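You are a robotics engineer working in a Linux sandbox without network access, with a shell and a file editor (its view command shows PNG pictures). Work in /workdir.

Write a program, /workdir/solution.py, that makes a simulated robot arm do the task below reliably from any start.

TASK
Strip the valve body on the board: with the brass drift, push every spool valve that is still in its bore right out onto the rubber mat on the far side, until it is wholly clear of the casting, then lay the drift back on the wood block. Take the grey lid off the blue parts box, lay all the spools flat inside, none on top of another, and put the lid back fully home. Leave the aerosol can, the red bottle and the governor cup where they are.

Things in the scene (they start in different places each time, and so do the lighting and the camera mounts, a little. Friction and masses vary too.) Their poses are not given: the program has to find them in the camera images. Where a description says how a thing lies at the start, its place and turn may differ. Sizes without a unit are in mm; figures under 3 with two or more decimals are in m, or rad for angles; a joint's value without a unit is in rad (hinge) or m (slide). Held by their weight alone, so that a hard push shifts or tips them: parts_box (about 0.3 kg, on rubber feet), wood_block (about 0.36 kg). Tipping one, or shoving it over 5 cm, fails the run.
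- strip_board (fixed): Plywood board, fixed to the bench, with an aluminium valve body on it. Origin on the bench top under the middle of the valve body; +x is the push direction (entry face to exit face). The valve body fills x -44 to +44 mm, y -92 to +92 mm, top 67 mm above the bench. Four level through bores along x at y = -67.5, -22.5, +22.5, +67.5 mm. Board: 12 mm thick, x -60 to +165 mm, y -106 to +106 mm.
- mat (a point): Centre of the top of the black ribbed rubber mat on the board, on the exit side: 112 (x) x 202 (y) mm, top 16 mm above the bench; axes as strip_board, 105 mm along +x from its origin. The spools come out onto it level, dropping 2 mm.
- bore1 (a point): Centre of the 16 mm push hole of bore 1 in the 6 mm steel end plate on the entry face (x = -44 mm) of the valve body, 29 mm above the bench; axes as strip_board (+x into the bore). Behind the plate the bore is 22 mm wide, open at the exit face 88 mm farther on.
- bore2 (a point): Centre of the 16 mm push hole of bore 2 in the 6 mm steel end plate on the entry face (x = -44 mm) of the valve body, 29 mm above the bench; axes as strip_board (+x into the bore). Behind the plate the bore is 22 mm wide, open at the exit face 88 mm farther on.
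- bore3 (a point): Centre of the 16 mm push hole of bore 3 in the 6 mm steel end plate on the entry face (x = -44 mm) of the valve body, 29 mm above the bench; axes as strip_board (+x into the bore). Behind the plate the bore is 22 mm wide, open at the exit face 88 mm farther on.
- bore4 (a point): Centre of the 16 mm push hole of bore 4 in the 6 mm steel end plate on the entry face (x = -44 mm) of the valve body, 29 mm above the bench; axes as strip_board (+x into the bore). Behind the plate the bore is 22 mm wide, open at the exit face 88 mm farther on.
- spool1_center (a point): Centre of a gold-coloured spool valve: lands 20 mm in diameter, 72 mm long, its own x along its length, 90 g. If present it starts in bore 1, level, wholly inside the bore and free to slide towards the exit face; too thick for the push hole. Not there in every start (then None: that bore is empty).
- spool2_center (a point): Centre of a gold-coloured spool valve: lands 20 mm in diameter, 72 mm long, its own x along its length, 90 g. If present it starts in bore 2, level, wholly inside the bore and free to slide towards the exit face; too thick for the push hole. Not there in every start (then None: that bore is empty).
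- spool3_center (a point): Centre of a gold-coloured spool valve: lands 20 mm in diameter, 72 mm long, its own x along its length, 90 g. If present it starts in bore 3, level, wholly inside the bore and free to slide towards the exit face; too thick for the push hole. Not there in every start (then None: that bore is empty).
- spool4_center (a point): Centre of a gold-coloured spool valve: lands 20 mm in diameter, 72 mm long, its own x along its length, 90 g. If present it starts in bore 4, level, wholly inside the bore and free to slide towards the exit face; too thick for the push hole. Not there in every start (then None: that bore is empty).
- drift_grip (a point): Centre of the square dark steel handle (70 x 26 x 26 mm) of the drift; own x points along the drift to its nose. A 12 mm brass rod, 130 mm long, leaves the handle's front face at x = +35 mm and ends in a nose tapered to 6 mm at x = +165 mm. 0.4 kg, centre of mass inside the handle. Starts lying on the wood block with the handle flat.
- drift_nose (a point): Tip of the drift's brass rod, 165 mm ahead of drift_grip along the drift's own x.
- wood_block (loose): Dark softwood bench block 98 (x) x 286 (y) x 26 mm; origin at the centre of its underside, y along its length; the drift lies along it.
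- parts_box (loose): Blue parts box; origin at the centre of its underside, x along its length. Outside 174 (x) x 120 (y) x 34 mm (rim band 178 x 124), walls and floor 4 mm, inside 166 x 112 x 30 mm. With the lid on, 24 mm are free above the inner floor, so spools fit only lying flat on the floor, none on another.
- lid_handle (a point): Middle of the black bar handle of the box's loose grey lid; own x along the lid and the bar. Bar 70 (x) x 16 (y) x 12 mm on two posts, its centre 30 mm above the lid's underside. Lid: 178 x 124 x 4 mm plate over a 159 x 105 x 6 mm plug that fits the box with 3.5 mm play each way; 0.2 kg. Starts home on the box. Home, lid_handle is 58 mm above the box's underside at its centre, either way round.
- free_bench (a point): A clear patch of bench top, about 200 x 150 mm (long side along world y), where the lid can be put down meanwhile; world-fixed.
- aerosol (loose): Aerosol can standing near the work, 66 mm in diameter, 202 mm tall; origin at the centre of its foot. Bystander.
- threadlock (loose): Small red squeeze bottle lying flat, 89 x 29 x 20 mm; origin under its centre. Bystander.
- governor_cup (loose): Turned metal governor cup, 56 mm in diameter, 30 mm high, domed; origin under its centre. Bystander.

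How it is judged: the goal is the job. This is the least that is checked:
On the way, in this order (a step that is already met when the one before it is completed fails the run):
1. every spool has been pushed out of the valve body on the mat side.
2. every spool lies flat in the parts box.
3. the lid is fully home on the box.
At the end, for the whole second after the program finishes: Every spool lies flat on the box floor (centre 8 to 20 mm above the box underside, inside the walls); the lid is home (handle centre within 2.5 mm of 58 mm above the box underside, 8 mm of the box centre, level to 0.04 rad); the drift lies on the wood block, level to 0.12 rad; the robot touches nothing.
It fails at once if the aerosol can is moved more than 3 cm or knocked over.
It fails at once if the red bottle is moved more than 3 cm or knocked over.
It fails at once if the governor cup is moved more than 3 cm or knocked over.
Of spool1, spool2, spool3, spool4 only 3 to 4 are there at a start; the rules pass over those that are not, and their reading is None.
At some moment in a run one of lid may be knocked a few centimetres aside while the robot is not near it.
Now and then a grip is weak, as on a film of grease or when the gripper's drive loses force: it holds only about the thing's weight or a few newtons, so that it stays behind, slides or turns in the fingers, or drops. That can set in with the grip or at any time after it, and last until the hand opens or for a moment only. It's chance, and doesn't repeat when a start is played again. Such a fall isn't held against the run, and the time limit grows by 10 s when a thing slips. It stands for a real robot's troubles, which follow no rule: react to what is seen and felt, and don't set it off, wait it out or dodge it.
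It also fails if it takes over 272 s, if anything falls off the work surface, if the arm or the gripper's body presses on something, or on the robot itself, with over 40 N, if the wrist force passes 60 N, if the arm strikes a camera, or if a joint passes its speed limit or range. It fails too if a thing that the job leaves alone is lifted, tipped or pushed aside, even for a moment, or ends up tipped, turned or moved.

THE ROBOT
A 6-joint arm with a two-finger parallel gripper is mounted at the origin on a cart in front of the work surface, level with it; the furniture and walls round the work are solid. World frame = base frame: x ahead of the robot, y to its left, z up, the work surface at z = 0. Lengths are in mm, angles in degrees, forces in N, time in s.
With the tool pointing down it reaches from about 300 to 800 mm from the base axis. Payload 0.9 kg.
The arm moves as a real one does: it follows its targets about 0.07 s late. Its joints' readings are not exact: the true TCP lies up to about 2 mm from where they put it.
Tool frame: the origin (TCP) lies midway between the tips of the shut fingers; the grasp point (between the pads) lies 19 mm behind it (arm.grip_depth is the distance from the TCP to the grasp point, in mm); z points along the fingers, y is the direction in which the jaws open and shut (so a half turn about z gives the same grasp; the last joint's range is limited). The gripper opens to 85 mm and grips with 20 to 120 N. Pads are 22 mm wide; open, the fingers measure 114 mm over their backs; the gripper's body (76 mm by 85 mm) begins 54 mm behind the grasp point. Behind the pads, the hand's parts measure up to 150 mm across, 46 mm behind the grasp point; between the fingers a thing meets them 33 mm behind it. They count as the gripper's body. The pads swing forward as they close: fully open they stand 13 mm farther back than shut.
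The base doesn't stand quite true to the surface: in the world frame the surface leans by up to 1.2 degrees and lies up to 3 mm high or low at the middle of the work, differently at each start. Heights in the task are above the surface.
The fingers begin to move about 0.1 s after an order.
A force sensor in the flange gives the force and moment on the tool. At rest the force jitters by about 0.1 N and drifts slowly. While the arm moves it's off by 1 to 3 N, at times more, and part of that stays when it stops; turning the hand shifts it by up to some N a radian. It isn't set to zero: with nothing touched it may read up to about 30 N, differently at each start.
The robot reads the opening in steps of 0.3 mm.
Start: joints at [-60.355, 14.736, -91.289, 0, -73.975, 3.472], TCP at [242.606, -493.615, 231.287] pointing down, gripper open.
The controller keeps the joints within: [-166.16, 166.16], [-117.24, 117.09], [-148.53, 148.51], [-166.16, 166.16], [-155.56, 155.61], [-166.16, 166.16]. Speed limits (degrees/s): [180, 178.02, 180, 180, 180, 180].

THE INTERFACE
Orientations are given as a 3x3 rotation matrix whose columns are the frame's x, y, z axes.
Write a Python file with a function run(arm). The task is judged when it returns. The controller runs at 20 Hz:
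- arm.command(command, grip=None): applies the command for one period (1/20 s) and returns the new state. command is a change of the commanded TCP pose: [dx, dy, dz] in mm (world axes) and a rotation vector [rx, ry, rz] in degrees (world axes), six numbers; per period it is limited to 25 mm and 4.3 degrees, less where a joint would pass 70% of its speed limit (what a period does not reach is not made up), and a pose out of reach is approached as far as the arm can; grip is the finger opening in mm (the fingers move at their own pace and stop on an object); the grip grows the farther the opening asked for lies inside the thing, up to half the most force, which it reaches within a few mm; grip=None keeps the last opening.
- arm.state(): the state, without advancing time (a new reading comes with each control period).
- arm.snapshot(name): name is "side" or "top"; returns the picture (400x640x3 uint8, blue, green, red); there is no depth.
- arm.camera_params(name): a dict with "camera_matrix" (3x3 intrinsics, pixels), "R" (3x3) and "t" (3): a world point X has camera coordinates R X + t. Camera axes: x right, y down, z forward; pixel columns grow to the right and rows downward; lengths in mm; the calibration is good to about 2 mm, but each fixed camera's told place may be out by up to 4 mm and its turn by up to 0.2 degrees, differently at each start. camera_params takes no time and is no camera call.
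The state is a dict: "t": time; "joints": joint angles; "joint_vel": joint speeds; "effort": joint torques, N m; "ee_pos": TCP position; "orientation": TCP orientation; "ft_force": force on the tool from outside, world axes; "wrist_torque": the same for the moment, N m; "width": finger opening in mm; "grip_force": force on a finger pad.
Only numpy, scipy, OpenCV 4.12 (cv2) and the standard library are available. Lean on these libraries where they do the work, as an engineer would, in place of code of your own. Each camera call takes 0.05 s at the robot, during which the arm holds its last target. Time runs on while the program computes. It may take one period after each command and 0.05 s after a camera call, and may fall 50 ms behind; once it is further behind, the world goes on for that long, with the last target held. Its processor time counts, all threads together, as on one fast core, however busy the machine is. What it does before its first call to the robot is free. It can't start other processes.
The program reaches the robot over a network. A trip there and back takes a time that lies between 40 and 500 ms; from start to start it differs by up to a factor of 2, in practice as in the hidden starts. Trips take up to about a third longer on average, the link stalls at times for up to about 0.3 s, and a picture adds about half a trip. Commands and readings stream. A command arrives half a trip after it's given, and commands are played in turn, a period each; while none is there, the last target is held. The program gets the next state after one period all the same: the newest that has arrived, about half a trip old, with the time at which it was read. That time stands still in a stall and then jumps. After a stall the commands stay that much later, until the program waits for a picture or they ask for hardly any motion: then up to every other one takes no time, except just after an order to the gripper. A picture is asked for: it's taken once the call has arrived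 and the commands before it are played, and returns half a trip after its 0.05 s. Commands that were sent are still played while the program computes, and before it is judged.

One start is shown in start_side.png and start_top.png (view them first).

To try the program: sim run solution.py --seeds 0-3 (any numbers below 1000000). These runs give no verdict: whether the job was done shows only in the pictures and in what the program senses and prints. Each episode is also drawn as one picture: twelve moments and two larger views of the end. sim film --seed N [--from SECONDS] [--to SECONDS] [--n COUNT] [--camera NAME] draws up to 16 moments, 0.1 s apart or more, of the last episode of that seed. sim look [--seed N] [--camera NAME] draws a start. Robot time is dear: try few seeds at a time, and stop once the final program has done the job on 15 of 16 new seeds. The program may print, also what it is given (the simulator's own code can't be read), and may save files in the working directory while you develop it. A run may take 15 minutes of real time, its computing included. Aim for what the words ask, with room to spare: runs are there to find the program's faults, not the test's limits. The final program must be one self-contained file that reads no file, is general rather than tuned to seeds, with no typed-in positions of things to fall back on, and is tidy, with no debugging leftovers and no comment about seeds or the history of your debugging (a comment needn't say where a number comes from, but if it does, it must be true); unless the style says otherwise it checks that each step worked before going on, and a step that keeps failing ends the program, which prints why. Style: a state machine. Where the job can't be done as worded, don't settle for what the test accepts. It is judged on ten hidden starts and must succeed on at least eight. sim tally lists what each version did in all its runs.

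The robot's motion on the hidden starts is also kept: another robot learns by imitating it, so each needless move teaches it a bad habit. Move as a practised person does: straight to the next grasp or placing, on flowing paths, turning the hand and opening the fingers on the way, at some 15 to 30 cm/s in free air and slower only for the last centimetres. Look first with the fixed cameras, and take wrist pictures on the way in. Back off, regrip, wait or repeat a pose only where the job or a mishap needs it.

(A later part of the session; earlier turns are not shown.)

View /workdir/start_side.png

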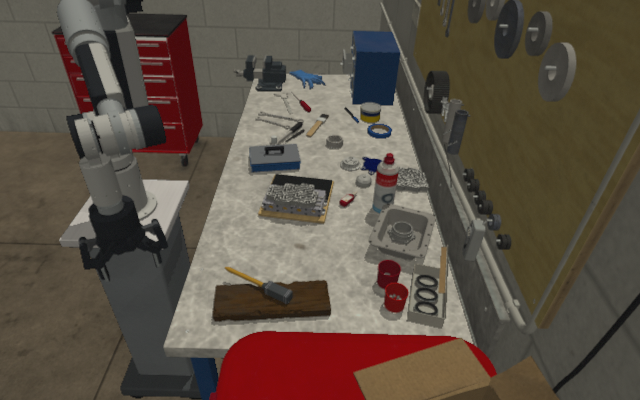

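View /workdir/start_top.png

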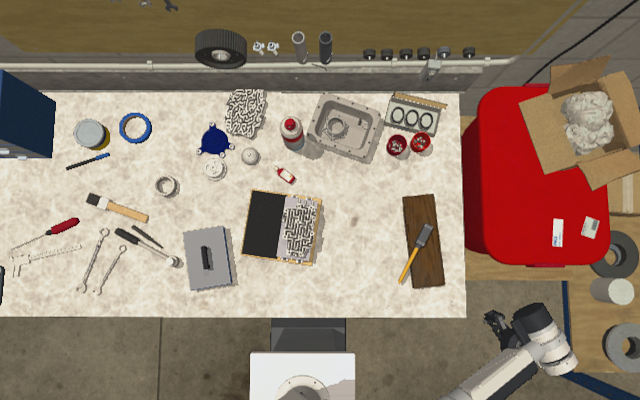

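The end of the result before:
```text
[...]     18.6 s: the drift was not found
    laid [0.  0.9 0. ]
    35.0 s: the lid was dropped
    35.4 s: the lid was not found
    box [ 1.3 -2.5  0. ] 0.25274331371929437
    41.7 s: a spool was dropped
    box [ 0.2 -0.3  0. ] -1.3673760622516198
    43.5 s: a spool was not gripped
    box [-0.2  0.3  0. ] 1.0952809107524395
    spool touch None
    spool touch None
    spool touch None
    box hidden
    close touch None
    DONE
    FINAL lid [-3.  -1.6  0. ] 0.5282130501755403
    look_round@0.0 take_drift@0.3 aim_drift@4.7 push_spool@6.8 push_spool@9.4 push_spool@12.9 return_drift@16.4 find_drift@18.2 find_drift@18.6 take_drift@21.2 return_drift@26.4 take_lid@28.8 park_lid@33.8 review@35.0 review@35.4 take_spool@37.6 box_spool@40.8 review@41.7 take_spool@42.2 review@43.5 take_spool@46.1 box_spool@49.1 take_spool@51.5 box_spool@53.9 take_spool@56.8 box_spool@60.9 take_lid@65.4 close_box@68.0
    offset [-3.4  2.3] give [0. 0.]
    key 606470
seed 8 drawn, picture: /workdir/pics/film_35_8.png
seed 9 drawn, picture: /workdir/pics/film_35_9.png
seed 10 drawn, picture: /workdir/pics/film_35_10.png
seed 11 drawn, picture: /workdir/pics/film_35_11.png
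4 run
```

```bash
cd /workdir; sim film --seed 10 --from 62 --to 79 --n 16 --camera top; python3 dev/show.py 11
```

View /workdir/pics/film_35_10.png

View /workdir/pics/b.png

```text
picture: /workdir/pics/part_2_10.png
```

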